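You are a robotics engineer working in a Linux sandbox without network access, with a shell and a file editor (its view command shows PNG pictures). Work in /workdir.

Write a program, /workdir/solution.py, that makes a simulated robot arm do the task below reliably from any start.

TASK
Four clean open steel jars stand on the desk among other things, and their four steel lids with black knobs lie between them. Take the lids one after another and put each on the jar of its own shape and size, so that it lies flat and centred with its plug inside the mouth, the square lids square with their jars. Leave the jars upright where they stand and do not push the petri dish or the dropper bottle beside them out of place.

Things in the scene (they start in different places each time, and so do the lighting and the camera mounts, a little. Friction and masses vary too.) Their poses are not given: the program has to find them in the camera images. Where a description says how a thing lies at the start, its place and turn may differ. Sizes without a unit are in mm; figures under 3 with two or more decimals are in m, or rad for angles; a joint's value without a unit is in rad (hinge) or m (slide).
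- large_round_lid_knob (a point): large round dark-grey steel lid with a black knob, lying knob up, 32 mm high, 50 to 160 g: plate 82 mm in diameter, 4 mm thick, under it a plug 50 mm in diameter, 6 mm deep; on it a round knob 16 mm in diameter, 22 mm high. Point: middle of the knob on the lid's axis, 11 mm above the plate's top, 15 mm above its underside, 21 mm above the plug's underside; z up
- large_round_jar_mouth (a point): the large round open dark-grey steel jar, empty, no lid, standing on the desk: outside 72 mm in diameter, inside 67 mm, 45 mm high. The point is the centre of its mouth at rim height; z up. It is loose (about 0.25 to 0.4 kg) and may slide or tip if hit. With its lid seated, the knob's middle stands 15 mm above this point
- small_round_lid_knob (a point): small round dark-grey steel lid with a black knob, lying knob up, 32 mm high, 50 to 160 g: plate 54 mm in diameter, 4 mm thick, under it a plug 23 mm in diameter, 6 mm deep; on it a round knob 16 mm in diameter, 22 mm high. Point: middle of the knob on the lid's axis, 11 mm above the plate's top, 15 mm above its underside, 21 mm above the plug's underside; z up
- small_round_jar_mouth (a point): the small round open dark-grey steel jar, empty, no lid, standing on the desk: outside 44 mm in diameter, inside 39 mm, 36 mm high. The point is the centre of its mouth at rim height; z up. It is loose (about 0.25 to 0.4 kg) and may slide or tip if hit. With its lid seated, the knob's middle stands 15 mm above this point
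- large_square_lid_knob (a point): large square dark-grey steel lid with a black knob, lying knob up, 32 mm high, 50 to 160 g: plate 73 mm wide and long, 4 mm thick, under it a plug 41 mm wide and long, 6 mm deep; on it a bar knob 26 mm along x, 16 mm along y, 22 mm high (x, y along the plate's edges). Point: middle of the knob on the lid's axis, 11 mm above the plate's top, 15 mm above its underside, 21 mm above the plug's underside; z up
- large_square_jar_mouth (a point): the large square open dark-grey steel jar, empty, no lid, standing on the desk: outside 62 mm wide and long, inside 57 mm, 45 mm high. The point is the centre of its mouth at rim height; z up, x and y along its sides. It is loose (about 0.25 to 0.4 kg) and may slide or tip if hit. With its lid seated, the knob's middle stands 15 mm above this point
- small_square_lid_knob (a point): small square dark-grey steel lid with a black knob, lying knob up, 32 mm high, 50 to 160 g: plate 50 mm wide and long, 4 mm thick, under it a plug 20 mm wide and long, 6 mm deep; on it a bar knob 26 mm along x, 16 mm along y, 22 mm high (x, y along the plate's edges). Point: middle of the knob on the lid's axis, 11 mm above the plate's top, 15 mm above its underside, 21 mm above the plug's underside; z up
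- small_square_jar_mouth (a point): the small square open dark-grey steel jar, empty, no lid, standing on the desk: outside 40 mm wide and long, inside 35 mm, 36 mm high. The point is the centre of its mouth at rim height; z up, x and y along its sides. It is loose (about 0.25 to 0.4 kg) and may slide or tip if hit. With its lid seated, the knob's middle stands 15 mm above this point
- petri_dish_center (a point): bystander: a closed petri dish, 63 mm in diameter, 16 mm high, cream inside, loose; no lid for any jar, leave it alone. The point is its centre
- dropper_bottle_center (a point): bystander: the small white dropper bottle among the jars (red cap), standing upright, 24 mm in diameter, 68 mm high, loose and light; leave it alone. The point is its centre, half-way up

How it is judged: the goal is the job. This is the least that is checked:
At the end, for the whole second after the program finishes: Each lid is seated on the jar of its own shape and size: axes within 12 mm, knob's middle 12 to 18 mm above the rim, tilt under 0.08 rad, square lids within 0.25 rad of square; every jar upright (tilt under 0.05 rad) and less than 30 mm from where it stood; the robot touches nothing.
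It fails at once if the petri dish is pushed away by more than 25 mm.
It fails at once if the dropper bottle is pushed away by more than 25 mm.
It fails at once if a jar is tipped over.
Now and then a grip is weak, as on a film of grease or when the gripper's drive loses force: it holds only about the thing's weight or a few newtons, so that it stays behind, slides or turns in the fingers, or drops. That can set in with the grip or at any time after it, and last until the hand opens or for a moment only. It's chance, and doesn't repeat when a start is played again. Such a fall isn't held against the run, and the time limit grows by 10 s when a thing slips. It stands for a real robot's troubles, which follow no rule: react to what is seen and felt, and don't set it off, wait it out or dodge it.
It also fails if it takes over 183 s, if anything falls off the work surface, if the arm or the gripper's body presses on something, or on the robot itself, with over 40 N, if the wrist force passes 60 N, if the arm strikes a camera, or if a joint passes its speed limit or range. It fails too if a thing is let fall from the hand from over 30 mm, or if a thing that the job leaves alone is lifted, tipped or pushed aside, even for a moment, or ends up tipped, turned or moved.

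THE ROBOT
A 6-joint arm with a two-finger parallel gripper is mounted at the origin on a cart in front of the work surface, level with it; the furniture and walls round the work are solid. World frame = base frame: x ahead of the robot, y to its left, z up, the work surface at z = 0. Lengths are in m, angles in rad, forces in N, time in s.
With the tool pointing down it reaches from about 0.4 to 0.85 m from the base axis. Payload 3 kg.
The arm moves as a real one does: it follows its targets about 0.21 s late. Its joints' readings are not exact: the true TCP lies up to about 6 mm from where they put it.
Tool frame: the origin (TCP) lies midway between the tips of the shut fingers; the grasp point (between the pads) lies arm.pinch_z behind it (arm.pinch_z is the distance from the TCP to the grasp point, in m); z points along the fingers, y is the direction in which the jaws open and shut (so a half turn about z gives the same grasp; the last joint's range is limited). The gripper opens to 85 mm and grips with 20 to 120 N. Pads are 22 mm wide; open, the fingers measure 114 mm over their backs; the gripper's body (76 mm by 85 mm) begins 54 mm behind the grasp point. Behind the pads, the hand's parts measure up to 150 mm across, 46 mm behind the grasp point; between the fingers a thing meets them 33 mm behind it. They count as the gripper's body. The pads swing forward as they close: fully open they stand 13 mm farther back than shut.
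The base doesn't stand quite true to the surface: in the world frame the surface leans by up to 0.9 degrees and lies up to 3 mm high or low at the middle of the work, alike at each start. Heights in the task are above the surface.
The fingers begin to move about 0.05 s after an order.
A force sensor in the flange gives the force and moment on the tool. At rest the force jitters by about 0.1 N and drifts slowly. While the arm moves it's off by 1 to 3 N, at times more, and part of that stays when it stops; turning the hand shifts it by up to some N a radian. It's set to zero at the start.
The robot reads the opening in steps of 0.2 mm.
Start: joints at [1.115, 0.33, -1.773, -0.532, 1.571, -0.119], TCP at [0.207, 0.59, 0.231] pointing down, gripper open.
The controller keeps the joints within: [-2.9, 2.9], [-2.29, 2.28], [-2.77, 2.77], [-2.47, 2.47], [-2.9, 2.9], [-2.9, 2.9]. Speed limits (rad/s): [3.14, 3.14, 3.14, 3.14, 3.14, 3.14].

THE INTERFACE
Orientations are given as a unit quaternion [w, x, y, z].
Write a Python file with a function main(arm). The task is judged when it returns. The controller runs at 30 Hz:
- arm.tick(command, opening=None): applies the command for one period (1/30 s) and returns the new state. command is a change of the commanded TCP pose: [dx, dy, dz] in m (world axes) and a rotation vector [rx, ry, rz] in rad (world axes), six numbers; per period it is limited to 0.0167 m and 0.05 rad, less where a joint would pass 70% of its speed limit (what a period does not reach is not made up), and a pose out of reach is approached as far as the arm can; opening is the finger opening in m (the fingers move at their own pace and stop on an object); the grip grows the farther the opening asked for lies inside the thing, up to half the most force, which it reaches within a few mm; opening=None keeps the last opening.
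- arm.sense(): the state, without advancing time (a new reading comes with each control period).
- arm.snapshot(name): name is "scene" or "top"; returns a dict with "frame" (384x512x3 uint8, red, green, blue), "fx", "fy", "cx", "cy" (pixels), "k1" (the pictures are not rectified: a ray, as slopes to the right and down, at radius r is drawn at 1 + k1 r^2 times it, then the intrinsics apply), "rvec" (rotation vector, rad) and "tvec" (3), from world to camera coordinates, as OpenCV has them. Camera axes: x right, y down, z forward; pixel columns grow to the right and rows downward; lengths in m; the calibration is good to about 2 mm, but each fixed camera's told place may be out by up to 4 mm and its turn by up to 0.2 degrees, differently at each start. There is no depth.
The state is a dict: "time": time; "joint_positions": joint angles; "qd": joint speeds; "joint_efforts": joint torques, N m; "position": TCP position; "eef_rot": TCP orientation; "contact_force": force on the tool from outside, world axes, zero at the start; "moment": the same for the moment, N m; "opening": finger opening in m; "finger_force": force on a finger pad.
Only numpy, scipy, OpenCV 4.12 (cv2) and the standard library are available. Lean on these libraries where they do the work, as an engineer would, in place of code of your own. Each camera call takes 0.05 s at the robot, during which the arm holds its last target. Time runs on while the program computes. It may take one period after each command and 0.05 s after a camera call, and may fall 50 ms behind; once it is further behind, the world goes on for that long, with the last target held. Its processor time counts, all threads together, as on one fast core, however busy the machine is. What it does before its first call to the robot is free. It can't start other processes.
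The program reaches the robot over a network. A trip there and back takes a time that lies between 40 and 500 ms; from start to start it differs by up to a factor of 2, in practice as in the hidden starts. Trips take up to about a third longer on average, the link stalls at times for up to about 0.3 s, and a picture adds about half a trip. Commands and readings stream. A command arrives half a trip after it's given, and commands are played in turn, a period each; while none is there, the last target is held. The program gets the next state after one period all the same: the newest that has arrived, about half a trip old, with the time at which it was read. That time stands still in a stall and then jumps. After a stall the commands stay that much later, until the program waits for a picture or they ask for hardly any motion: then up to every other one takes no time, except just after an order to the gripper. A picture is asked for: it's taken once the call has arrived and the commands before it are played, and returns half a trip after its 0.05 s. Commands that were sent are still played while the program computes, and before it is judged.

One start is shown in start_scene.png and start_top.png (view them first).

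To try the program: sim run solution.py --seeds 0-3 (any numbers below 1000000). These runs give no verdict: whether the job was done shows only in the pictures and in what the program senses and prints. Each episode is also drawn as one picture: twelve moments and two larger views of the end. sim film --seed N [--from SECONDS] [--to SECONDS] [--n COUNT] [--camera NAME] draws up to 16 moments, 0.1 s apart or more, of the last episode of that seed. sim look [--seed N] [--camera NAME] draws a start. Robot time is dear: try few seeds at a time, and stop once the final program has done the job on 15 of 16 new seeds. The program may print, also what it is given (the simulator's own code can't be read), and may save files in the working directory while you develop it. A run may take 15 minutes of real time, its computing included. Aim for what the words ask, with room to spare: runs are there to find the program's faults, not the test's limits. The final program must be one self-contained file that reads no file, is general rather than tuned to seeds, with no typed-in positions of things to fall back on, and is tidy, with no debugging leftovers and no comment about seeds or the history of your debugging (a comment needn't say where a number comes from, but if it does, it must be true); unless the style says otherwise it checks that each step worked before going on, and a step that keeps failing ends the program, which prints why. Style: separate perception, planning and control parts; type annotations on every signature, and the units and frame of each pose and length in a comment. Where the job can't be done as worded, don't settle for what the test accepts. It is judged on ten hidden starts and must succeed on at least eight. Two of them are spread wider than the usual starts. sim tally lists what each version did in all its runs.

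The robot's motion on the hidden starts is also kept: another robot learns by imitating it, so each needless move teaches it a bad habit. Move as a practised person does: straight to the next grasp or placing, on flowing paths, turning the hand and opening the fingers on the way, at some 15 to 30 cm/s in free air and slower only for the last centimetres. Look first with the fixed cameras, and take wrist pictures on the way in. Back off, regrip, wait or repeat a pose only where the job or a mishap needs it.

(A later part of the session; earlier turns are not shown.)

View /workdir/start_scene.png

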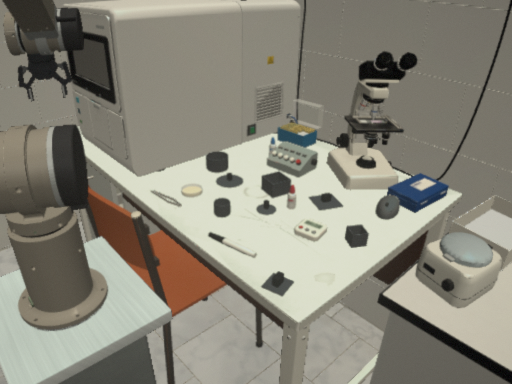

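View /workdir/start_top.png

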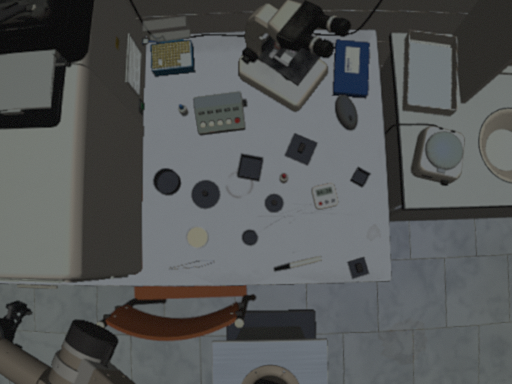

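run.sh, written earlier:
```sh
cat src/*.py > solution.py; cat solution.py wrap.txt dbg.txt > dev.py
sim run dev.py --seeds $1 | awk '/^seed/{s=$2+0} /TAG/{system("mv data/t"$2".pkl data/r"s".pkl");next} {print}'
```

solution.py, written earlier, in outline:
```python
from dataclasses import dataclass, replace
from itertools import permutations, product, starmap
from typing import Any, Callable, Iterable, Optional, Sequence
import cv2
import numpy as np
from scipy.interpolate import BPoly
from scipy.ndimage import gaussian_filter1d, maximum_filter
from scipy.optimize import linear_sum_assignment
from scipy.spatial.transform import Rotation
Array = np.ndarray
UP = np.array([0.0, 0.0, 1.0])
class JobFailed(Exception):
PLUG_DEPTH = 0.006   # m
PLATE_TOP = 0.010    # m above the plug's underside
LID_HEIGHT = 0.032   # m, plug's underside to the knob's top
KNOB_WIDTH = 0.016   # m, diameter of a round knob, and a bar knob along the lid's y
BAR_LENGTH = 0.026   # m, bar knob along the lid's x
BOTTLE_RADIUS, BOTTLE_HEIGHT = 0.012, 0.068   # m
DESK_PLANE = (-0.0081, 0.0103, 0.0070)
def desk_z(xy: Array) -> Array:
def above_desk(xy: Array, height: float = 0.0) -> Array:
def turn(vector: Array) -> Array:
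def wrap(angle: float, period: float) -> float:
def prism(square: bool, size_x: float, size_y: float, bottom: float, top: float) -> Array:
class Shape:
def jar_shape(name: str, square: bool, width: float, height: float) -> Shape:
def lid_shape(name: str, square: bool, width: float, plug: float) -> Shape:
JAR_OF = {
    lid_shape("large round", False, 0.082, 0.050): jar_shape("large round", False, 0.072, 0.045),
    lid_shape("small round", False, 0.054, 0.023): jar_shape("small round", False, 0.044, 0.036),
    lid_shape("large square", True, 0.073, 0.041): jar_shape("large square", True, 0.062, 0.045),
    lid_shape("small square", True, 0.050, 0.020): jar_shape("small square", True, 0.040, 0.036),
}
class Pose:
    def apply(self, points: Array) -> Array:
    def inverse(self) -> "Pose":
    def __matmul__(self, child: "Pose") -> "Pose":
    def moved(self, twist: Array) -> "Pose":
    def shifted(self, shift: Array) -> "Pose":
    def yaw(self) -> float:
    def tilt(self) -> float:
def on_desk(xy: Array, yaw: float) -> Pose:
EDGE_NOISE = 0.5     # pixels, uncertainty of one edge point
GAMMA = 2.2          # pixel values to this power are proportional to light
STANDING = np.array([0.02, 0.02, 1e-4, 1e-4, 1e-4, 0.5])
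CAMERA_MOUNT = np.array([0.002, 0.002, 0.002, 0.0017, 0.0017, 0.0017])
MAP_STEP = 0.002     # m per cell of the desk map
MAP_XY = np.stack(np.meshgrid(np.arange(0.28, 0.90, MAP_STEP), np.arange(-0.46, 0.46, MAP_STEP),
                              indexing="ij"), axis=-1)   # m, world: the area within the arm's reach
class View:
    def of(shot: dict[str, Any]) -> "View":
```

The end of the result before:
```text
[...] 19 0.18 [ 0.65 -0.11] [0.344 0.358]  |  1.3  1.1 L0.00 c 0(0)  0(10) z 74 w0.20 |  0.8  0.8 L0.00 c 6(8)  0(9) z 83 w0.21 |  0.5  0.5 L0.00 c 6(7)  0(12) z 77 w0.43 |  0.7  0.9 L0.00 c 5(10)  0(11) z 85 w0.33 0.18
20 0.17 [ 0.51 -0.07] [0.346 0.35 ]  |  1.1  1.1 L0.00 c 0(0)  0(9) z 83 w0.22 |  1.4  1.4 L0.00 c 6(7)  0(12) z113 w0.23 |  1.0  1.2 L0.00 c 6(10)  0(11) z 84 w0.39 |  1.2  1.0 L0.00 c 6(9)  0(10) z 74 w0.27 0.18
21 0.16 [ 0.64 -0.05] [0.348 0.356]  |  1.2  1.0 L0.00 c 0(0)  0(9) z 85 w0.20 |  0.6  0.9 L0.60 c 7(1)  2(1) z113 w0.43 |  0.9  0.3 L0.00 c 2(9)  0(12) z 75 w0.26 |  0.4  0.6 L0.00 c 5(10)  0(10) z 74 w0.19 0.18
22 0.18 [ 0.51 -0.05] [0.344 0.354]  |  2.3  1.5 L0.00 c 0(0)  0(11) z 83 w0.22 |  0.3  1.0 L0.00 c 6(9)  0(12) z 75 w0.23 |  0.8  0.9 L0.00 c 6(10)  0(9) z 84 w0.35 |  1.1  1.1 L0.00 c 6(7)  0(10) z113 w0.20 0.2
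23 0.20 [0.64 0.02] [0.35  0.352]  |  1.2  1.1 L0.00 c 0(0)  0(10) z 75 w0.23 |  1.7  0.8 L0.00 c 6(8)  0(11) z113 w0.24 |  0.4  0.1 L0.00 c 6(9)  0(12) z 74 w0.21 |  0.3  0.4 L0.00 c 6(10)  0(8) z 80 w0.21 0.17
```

```bash
cd /workdir; cat > t3.py <<'E'
import pickle
from solution import *
d=pickle.load(open(f'data/s21.pkl','rb'))
views,things=find_things(View.of(d['top']),View.of(d['scene']))
desk = Desk(things, find_bottle(*views), find_analyser(views[0]), find_clutter(views[0], things))
lid=list(JAR_OF)[2];jar=JAR_OF[lid];print(desk.bottle)
for P in things[lid],seat_pose(jar,things[jar],0):
  T=[P@grasp_pose(k*np.pi/2,0) for k in range(4)]
  print(P.position,[t.yaw for t in T]);print((desk.crowding(Path.of(T),hand_balls(OPENING),[lid])*1e3).round())
E
python3 t3.py; bash run.sh 1
```

```text
[ 0.63678261 -0.05443478]
[ 0.68475139 -0.11638849 -0.00184943] [0.6434918440323107, 2.2142791592130653, -2.4981008095574824, -0.9273134943767284]
[[ 0. 17.  0.  0.  0.  0.  0.  0.  0.  0.  0.  0.  0.]
 [ 0.  0.  0.  0.  0.  0.  0.  0.  0.  0.  0.  0.  0.]
 [ 0. 17.  0.  0.  0.  0.  0.  0.  0.  0.  0.  0.  0.]
 [ 0.  0.  0.  0.  0.  0.  0.  0.  0.  0.  0.  0.  0.]]
[0.62166148 0.03967079 0.03764752] [-0.6610410868723005, 0.9097972793794292, 2.4805515667174927, -2.231795374210364]
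[[0. 0. 0. 0. 0. 0. 0. 0. 0. 0. 0. 6. 0.]
 [0. 0. 0. 0. 0. 0. 0. 0. 0. 0. 0. 6. 0.]
 [0. 0. 0. 0. 0. 0. 0. 0. 0. 0. 0. 6. 0.]
 [0. 0. 0. 0. 0. 0. 0. 0. 0. 0. 0. 6. 0.]]
seed 1: ran (37.28 s, 0.31 s of it while the program computed)
  peaks (forces smoothed over 0.04 s; joint_speed as a share of its limit): {'wrist_N': 30.85, 'joint_speed': 0.33}
  printed:
    [0.5917931  0.00903448] [0.346 0.354]
    large round lid 5.4 yaw 1.2343793162670638 1.2276152757240586 grip 0.013552 59.40683325869031 [-3.9  1.4 -0. ]
     hover 7.3333 (array([-3.8,  0.5, -0. ]), 0.009771624979547082, 0.0026545371632830106) [0.2 0.3 0.9]
     touch 9.8667 0.939737843596876 -2.0666666666666265 21.831102393609456
    small round lid 13.9333 yaw 1.1967913005301385 1.103357770398519 grip 0.013552 59.28262147237547 [-0.7  0.7 -0. ]
     hover 16.05 (array([-3.1, -0.4, -0. ]), 0.01589862050040811, -0.0003061188603478149) [0.4 0.2 0.8]
     touch 18.65 0.4520001037468871 -2.3333333333332913 29.932084797200243
    small square lid 21.5167 yaw 1.7834681669713566 0.6286796051523984 grip 0.014476000000000001 59.881829023361206 [-0.1 -0.1 -0. ]
     hover 23.9417 None [0.1 1.  0.6]
     touch 26.3667 1.488626963078804 -1.6666666666666288 24.48101801622486
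    large square lid 29.0417 yaw 1.000936795450581 1.4361476483209947 grip 0.024486 62.081458568573 [-2.7  2.5 -0. ]
     hover 30.975 (array([-1. ,  0.3, -0. ]), 0.015845553802600235, -0.0022588565246955683) [0.3 0.3 1. ]
     touch 33.3667 0.9343663260855604 -1.5333333333332893 26.053286950916892
    large round lid (array([ 2.4,  1.8, -2. ]), 0.072, 0.239)
    small round lid (array([ 2. , -0. , -0.8]), 0.001, 0.07)
    large square lid (array([-0.6,  1.2,  1. ]), 0.138, -0.012)
    small square lid (array([-2.9,  2.6, -0.7]), 0.029, 0.002)
seed 1 drawn, picture: /workdir/pics/film_26_1.png
1 run
```

View /workdir/pics/film_26_1.png

```bash
cd /workdir; cat > v3.py <<'E'
import pickle,sys
from solution import *
log,pics=pickle.load(open(f'data/r{sys.argv[1]}.pkl','rb'))
T=[]
for n,s,p in pics[2:-2]:
    v=View.of(p);c=v.project(s['position'])
    T.append(cv2.resize(cv2.getRectSubPix(p['frame'],(64,64),tuple(np.round(c)+.5)),None,fx=6,fy=6,interpolation=0))
T+=[T[0]*0]*(-len(T)%4)
im=np.vstack([np.hstack(T[i:i+4]) for i in range(0,len(T),4)]+[np.hstack([cv2.resize(p['frame'][100:300,130:386],None,fx=3,fy=3) for n,s,p in pics[-2:]])])
cv2.imwrite('pics/z.png',im[...,::-1])
if len(sys.argv)>2:
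  z=log[0][2]['position'][2]
  for c,o,s in log:
    z+=c[2]
    if float(sys.argv[2])<s['time']<float(sys.argv[3]): print('%.2f cmd %.1f z %.1f'%(s['time'],z*1e3,s['position'][2]*1e3),o,'%.1f %.1f'%(s['opening']*1e3,s['finger_force']),s['contact_force'].round(1),s['moment'].round(3))
E
python3 v3.py 1 7.3 10.4
```

View /workdir/pics/z.png

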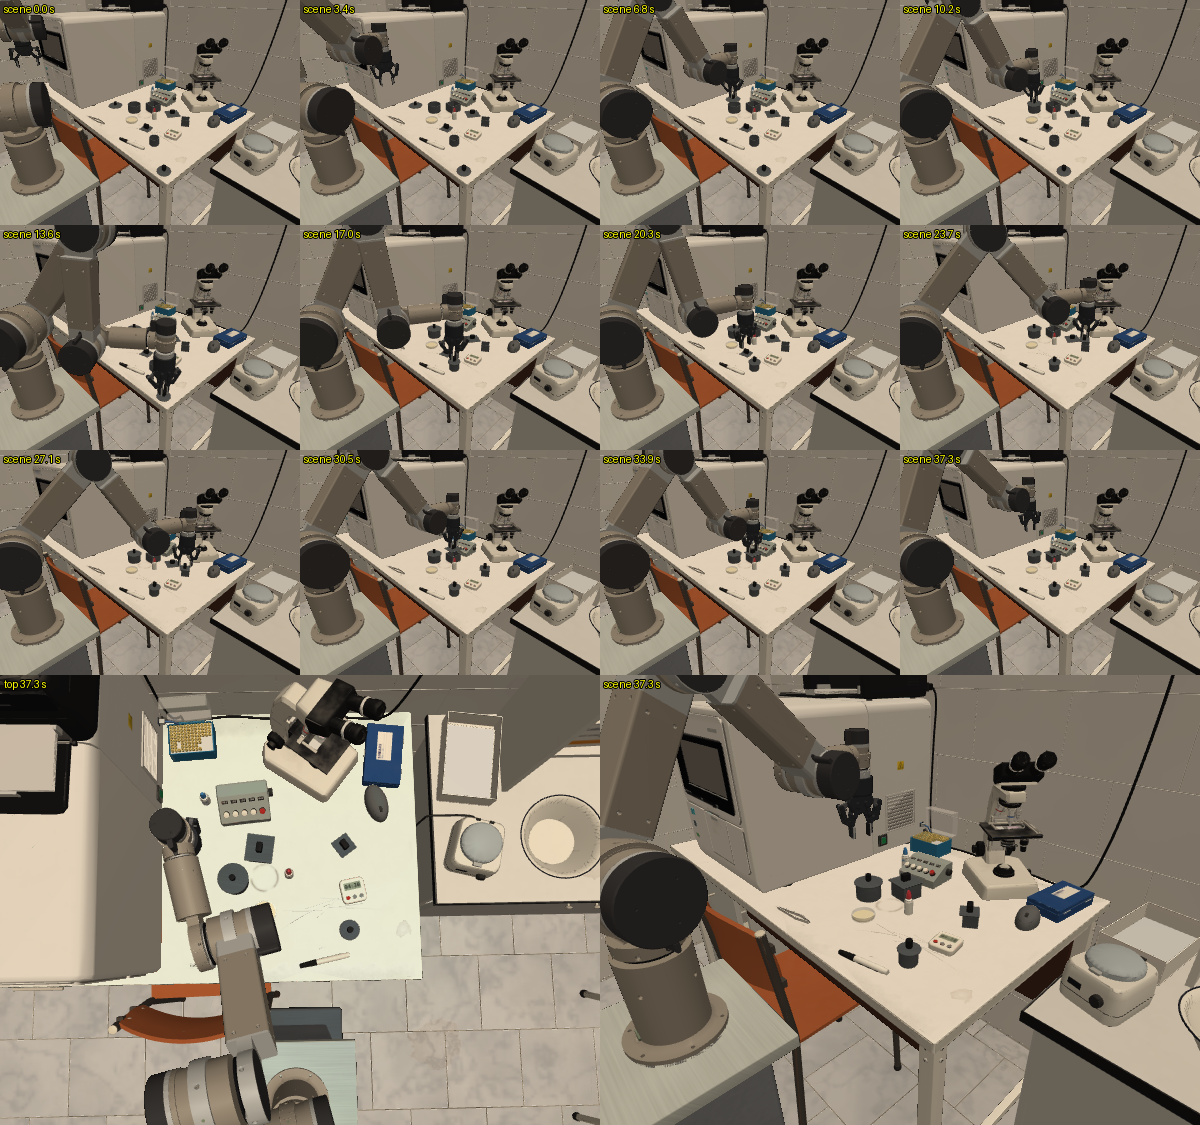

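```text
7.38 cmd 73.6 z 74.9 None 13.6 58.7 [-0.2 -0.  -1.1] [-0.001 -0.006  0.001]
7.40 cmd 73.0 z 74.8 None 13.6 58.7 [ 0.1 -0.2 -1.1] [-0.008 -0.005 -0.01 ]
7.44 cmd 71.5 z 74.8 None 13.6 58.7 [-0.5 -0.1 -1. ] [-0.015  0.002  0.005]
7.47 cmd 69.1 z 74.7 None 13.6 58.7 [-0.3 -0.  -0.9] [-0.003  0.01   0.011]
7.50 cmd 65.9 z 74.7 None 13.6 58.7 [-0.4  0.1 -0.9] [0.002 0.    0.006]
7.51 cmd 62.6 z 74.7 None 13.6 58.7 [-0.5 -0.1 -0.9] [-0.004 -0.009  0.005]
7.58 cmd 59.8 z 74.7 None 13.6 58.7 [-0.3 -0.1 -1. ] [ 0.001 -0.007  0.008]
7.60 cmd 57.7 z 74.7 None 13.6 58.7 [-0.2  0.1 -1. ] [-0.012  0.009  0.002]
7.64 cmd 56.1 z 74.7 None 13.6 58.7 [-0.3 -0.1 -1. ] [-0.007  0.    -0.006]
7.67 cmd 55.2 z 74.6 None 13.6 58.7 [-0.2 -0.1 -1.1] [-0.    -0.001  0.024]
7.69 cmd 54.9 z 74.6 None 13.6 58.7 [-0.3 -0.1 -1.2] [-0.001  0.012  0.006]
7.74 cmd 55.2 z 74.5 None 13.6 58.7 [-0.1 -0.2 -0.3] [-0.001 -0.001 -0.001]
7.77 cmd 55.8 z 74.3 None 13.6 58.7 [ 0.  -0.1 -0.1] [ 0.016  0.    -0.017]
7.79 cmd 56.4 z 74.0 None 13.6 58.7 [-0.2 -0.3 -0.2] [-0.001 -0.005 -0.002]
7.83 cmd 56.8 z 73.2 None 13.6 58.7 [-0.5  0.9  0.3] [ 0.01  -0.016 -0.005]
7.88 cmd 56.9 z 70.9 None 13.6 58.7 [ 0.5  0.5 -1. ] [ 0.003 -0.011  0.001]
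7.91 cmd 57.0 z 68.7 None 13.6 58.7 [-0.4  0.1 -0.6] [ 0.012 -0.003  0.008]
7.92 cmd 56.9 z 67.5 None 13.6 58.7 [-0.4 -0.5 -0.5] [-0.002  0.005 -0.003]
7.97 cmd 56.8 z 64.2 None 13.6 58.7 [ 0.7  0.4 -1.1] [-0.004  0.005 -0.012]
8.01 cmd 56.6 z 62.5 None 13.6 58.7 [-0.1  0.7 -1. ] [ 0.004 -0.018  0.016]
8.04 cmd 56.5 z 61.0 None 13.6 58.7 [-0.5  0.2 -1.4] [-0.001 -0.027  0.002]
8.07 cmd 56.4 z 59.6 None 13.6 58.7 [-0.5  1.3 -0.9] [ 0.013 -0.028  0.004]
8.11 cmd 56.2 z 58.5 None 13.6 58.7 [ 0.3  0.3 -1.2] [-0.003 -0.009 -0.005]
8.13 cmd 56.1 z 57.8 None 13.6 58.6 [ 0.5  0.6 -1.4] [ 0.007 -0.012  0.001]
8.16 cmd 56.0 z 57.3 None 13.6 58.6 [ 0.9  0.7 -1.6] [-0.003 -0.009 -0.002]
8.18 cmd 55.8 z 57.1 None 13.6 58.6 [ 0.4  0.5 -1.1] [ 0.008 -0.012  0.002]
8.23 cmd 55.7 z 56.8 None 13.6 58.6 [ 0.2  0.9 -1.7] [-0.012 -0.009  0.005]
8.28 cmd 55.6 z 56.8 None 13.6 58.6 [-0.5  0.3 -1.3] [-0.003 -0.002  0.001]
8.31 cmd 55.4 z 56.9 None 13.6 58.6 [-0.3  0.4 -1. ] [-0.014 -0.014 -0.002]
8.34 cmd 55.3 z 57.0 None 13.6 58.6 [ 0.3 -0.2 -1.2] [0.003 0.007 0.008]
8.38 cmd 55.2 z 57.1 None 13.6 58.6 [-0.3  0.  -0.8] [ 0.018  0.001 -0.006]
8.40 cmd 55.0 z 57.1 None 13.6 58.6 [ 0.1  0.2 -1. ] [-0.     0.001  0.014]
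8.43 cmd 54.9 z 57.1 None 13.6 58.6 [-0.3 -0.  -1.3] [0.003 0.003 0.007]
8.47 cmd 54.8 z 57.1 None 13.6 58.6 [-0.1  0.2 -1.4] [-0.015  0.002  0.002]
8.51 cmd 54.6 z 57.0 None 13.6 58.6 [-0.2  0.1 -1. ] [-0.011  0.002  0.012]
8.53 cmd 54.5 z 57.0 None 13.6 58.6 [-0.3  0.3 -1.3] [0.015 0.004 0.015]
8.56 cmd 54.4 z 56.9 None 13.6 58.6 [-0.4  0.1 -1.2] [ 0.009  0.005 -0.003]
8.61 cmd 54.2 z 56.7 None 13.6 58.6 [-0.3  0.5 -1.1] [0.003 0.003 0.016]
8.64 cmd 54.1 z 56.6 None 13.6 58.6 [-0.5  0.3 -1.1] [-0.008 -0.002 -0.001]
8.67 cmd 54.0 z 56.5 None 13.6 58.6 [-0.6  0.4 -1.1] [-0.001  0.016  0.01 ]
8.71 cmd 53.8 z 56.4 None 13.6 58.6 [-0.3 -0.  -1.2] [0.012 0.005 0.008]
8.72 cmd 53.7 z 56.3 None 13.6 58.6 [-0.2  0.3 -1.3] [0.01  0.013 0.007]
8.76 cmd 53.6 z 56.2 None 13.6 58.6 [-0.1  0.4 -1.1] [-0.01   0.007  0.006]
8.81 cmd 53.4 z 56.0 None 13.6 58.6 [-0.1  0.6 -1.1] [ 0.003  0.    -0.005]
8.84 cmd 53.3 z 55.9 None 13.6 58.6 [-0.2  0.2 -0.8] [0.005 0.    0.011]
8.88 cmd 53.2 z 55.8 None 13.6 58.6 [-0.4  0.2 -0.8] [ 0.006 -0.02   0.012]
8.89 cmd 53.0 z 55.7 None 13.6 58.6 [-0.3  0.1 -1. ] [ 0.014 -0.003  0.009]
8.91 cmd 52.9 z 55.6 None 13.6 58.6 [-0.6  0.1 -1.2] [-0.021  0.006  0.011]
8.97 cmd 52.8 z 55.4 None 13.6 58.6 [-0.7  0.4 -1.4] [-0.004 -0.001 -0.004]
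9.00 cmd 52.6 z 55.3 None 13.6 58.6 [-0.3  0.3 -1.2] [-0.003  0.001  0.004]
9.04 cmd 52.5 z 55.1 None 13.6 58.8 [-0.5  0.3 -0.4] [-0.005  0.008 -0.003]
9.07 cmd 52.4 z 55.1 None 13.6 58.9 [-0.6  0.3  0.9] [-0.029  0.048  0.01 ]
9.11 cmd 52.2 z 55.1 None 13.6 59.0 [-0.7 -0.4  2.4] [-0.047  0.115  0.016]
9.14 cmd 52.1 z 55.1 None 13.6 59.2 [-0.9 -0.   4.1] [-0.038  0.17  -0.   ]
9.18 cmd 52.0 z 55.1 None 13.6 59.3 [-1.  -0.4  5.5] [-0.04   0.223 -0.007]
9.20 cmd 52.0 z 55.1 None 13.6 59.5 [-1.2 -0.1  6.8] [-0.056  0.28   0.008]
9.22 cmd 52.0 z 55.1 None 13.6 59.6 [-1.2 -0.1  7.9] [-0.07   0.31   0.001]
9.26 cmd 52.0 z 55.1 None 13.6 59.7 [-1.8  0.   8.9] [-0.083  0.336 -0.002]
9.30 cmd 52.0 z 55.1 None 13.6 59.8 [-1.9  0.3 10.1] [-0.091  0.38  -0.002]
9.34 cmd 52.0 z 55.0 None 13.6 60.0 [-2.5 -0.1 11.4] [-0.08   0.453  0.007]
9.38 cmd 52.0 z 55.0 None 13.6 60.1 [-2.7 -0.6 12.5] [-0.086  0.492 -0.002]
9.40 cmd 52.0 z 55.0 None 13.6 60.2 [-2.7  0.  12.9] [-0.091  0.515  0.002]
9.44 cmd 52.0 z 55.0 None 13.6 60.3 [-3.  -0.3 14.5] [-0.089  0.562  0.012]
9.47 cmd 52.0 z 55.0 None 13.6 60.4 [-2.9 -0.4 15.5] [-0.113  0.613 -0.001]
9.51 cmd 52.0 z 55.0 None 13.6 60.5 [-3.1 -0.4 16.6] [-0.118  0.638  0.004]
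9.53 cmd 52.0 z 55.0 None 13.6 60.6 [-3.3 -0.4 17.1] [-0.128  0.667 -0.003]
9.57 cmd 52.0 z 55.0 None 13.6 60.7 [-3.2 -0.4 18.5] [-0.112  0.689 -0.013]
9.61 cmd 52.0 z 55.0 None 13.6 60.8 [-3.6 -0.1 19.5] [-0.122  0.741  0.   ]
9.64 cmd 52.0 z 55.0 None 13.6 60.9 [-3.6 -0.4 19.9] [-0.137  0.75  -0.013]
9.68 cmd 52.0 z 55.0 None 13.6 60.9 [-3.4 -0.1 20.3] [-0.143  0.763  0.   ]
9.70 cmd 52.0 z 55.0 None 13.6 60.9 [-3.6 -0.2 20.7] [-0.142  0.769 -0.005]
9.72 cmd 52.0 z 55.0 None 13.6 60.9 [-3.5 -0.2 20.8] [-0.132  0.759  0.   ]
9.75 cmd 52.0 z 55.0 None 13.6 61.0 [-3.7 -0.2 21.3] [-0.123  0.782 -0.01 ]
9.81 cmd 52.0 z 55.0 None 13.6 61.0 [-3.9 -0.3 21.3] [-0.128  0.791  0.005]
9.83 cmd 52.0 z 55.0 None 13.6 61.0 [-3.9 -0.2 21.3] [-0.152  0.799  0.005]
9.87 cmd 52.0 z 55.0 None 13.6 61.0 [-4.  -0.4 21.3] [-0.143  0.796  0.006]
9.91 cmd 52.0 z 55.0 0.046 13.6 61.0 [-4.1 -0.4 21.4] [-0.138  0.807  0.002]
9.94 cmd 52.0 z 55.0 0.046 13.6 61.0 [-4.3 -0.2 21.5] [-0.124  0.823 -0.009]
9.97 cmd 52.0 z 55.0 0.046 13.6 61.0 [-4.4 -0.4 21.5] [-0.136  0.832  0.004]
10.01 cmd 52.0 z 55.0 0.046 13.6 61.0 [-4.4 -0.4 21.6] [-0.145  0.861 -0.009]
10.04 cmd 52.0 z 55.0 0.046 13.6 61.0 [-4.4 -0.6 21.7] [-0.14   0.889  0.002]
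10.07 cmd 52.0 z 55.0 0.046 13.6 61.0 [-4.5 -0.4 21.8] [-0.144  0.883 -0.013]
10.11 cmd 52.0 z 55.0 0.046 13.6 61.0 [-4.9 -0.3 22. ] [-0.146  0.885  0.005]
10.12 cmd 52.0 z 55.0 0.046 13.6 61.0 [-4.6 -0.2 22. ] [-0.134  0.864  0.01 ]
10.16 cmd 52.0 z 55.0 0.046 13.6 61.0 [-4.5 -0.6 21.8] [-0.145  0.883  0.007]
10.20 cmd 52.7 z 55.0 0.046 13.6 61.0 [-4.5 -0.6 21.9] [-0.152  0.892 -0.007]
10.23 cmd 53.5 z 55.0 0.046 13.6 61.0 [-4.7 -0.5 21.9] [-0.155  0.882  0.014]
10.27 cmd 55.7 z 54.6 0.046 17.1 0.0 [-0.3 -0.4  0.8] [-0.022  0.046  0.002]
10.31 cmd 59.3 z 54.2 0.046 23.1 0.0 [0.2 0.2 0.1] [-0.     0.017  0.013]
10.34 cmd 64.0 z 54.0 0.046 28.2 0.0 [0.3 0.1 0.3] [-0.002  0.011 -0.002]
10.38 cmd 69.4 z 53.9 0.046 33.1 0.0 [0.2 0.2 0.4] [-0.011  0.008  0.007]
```

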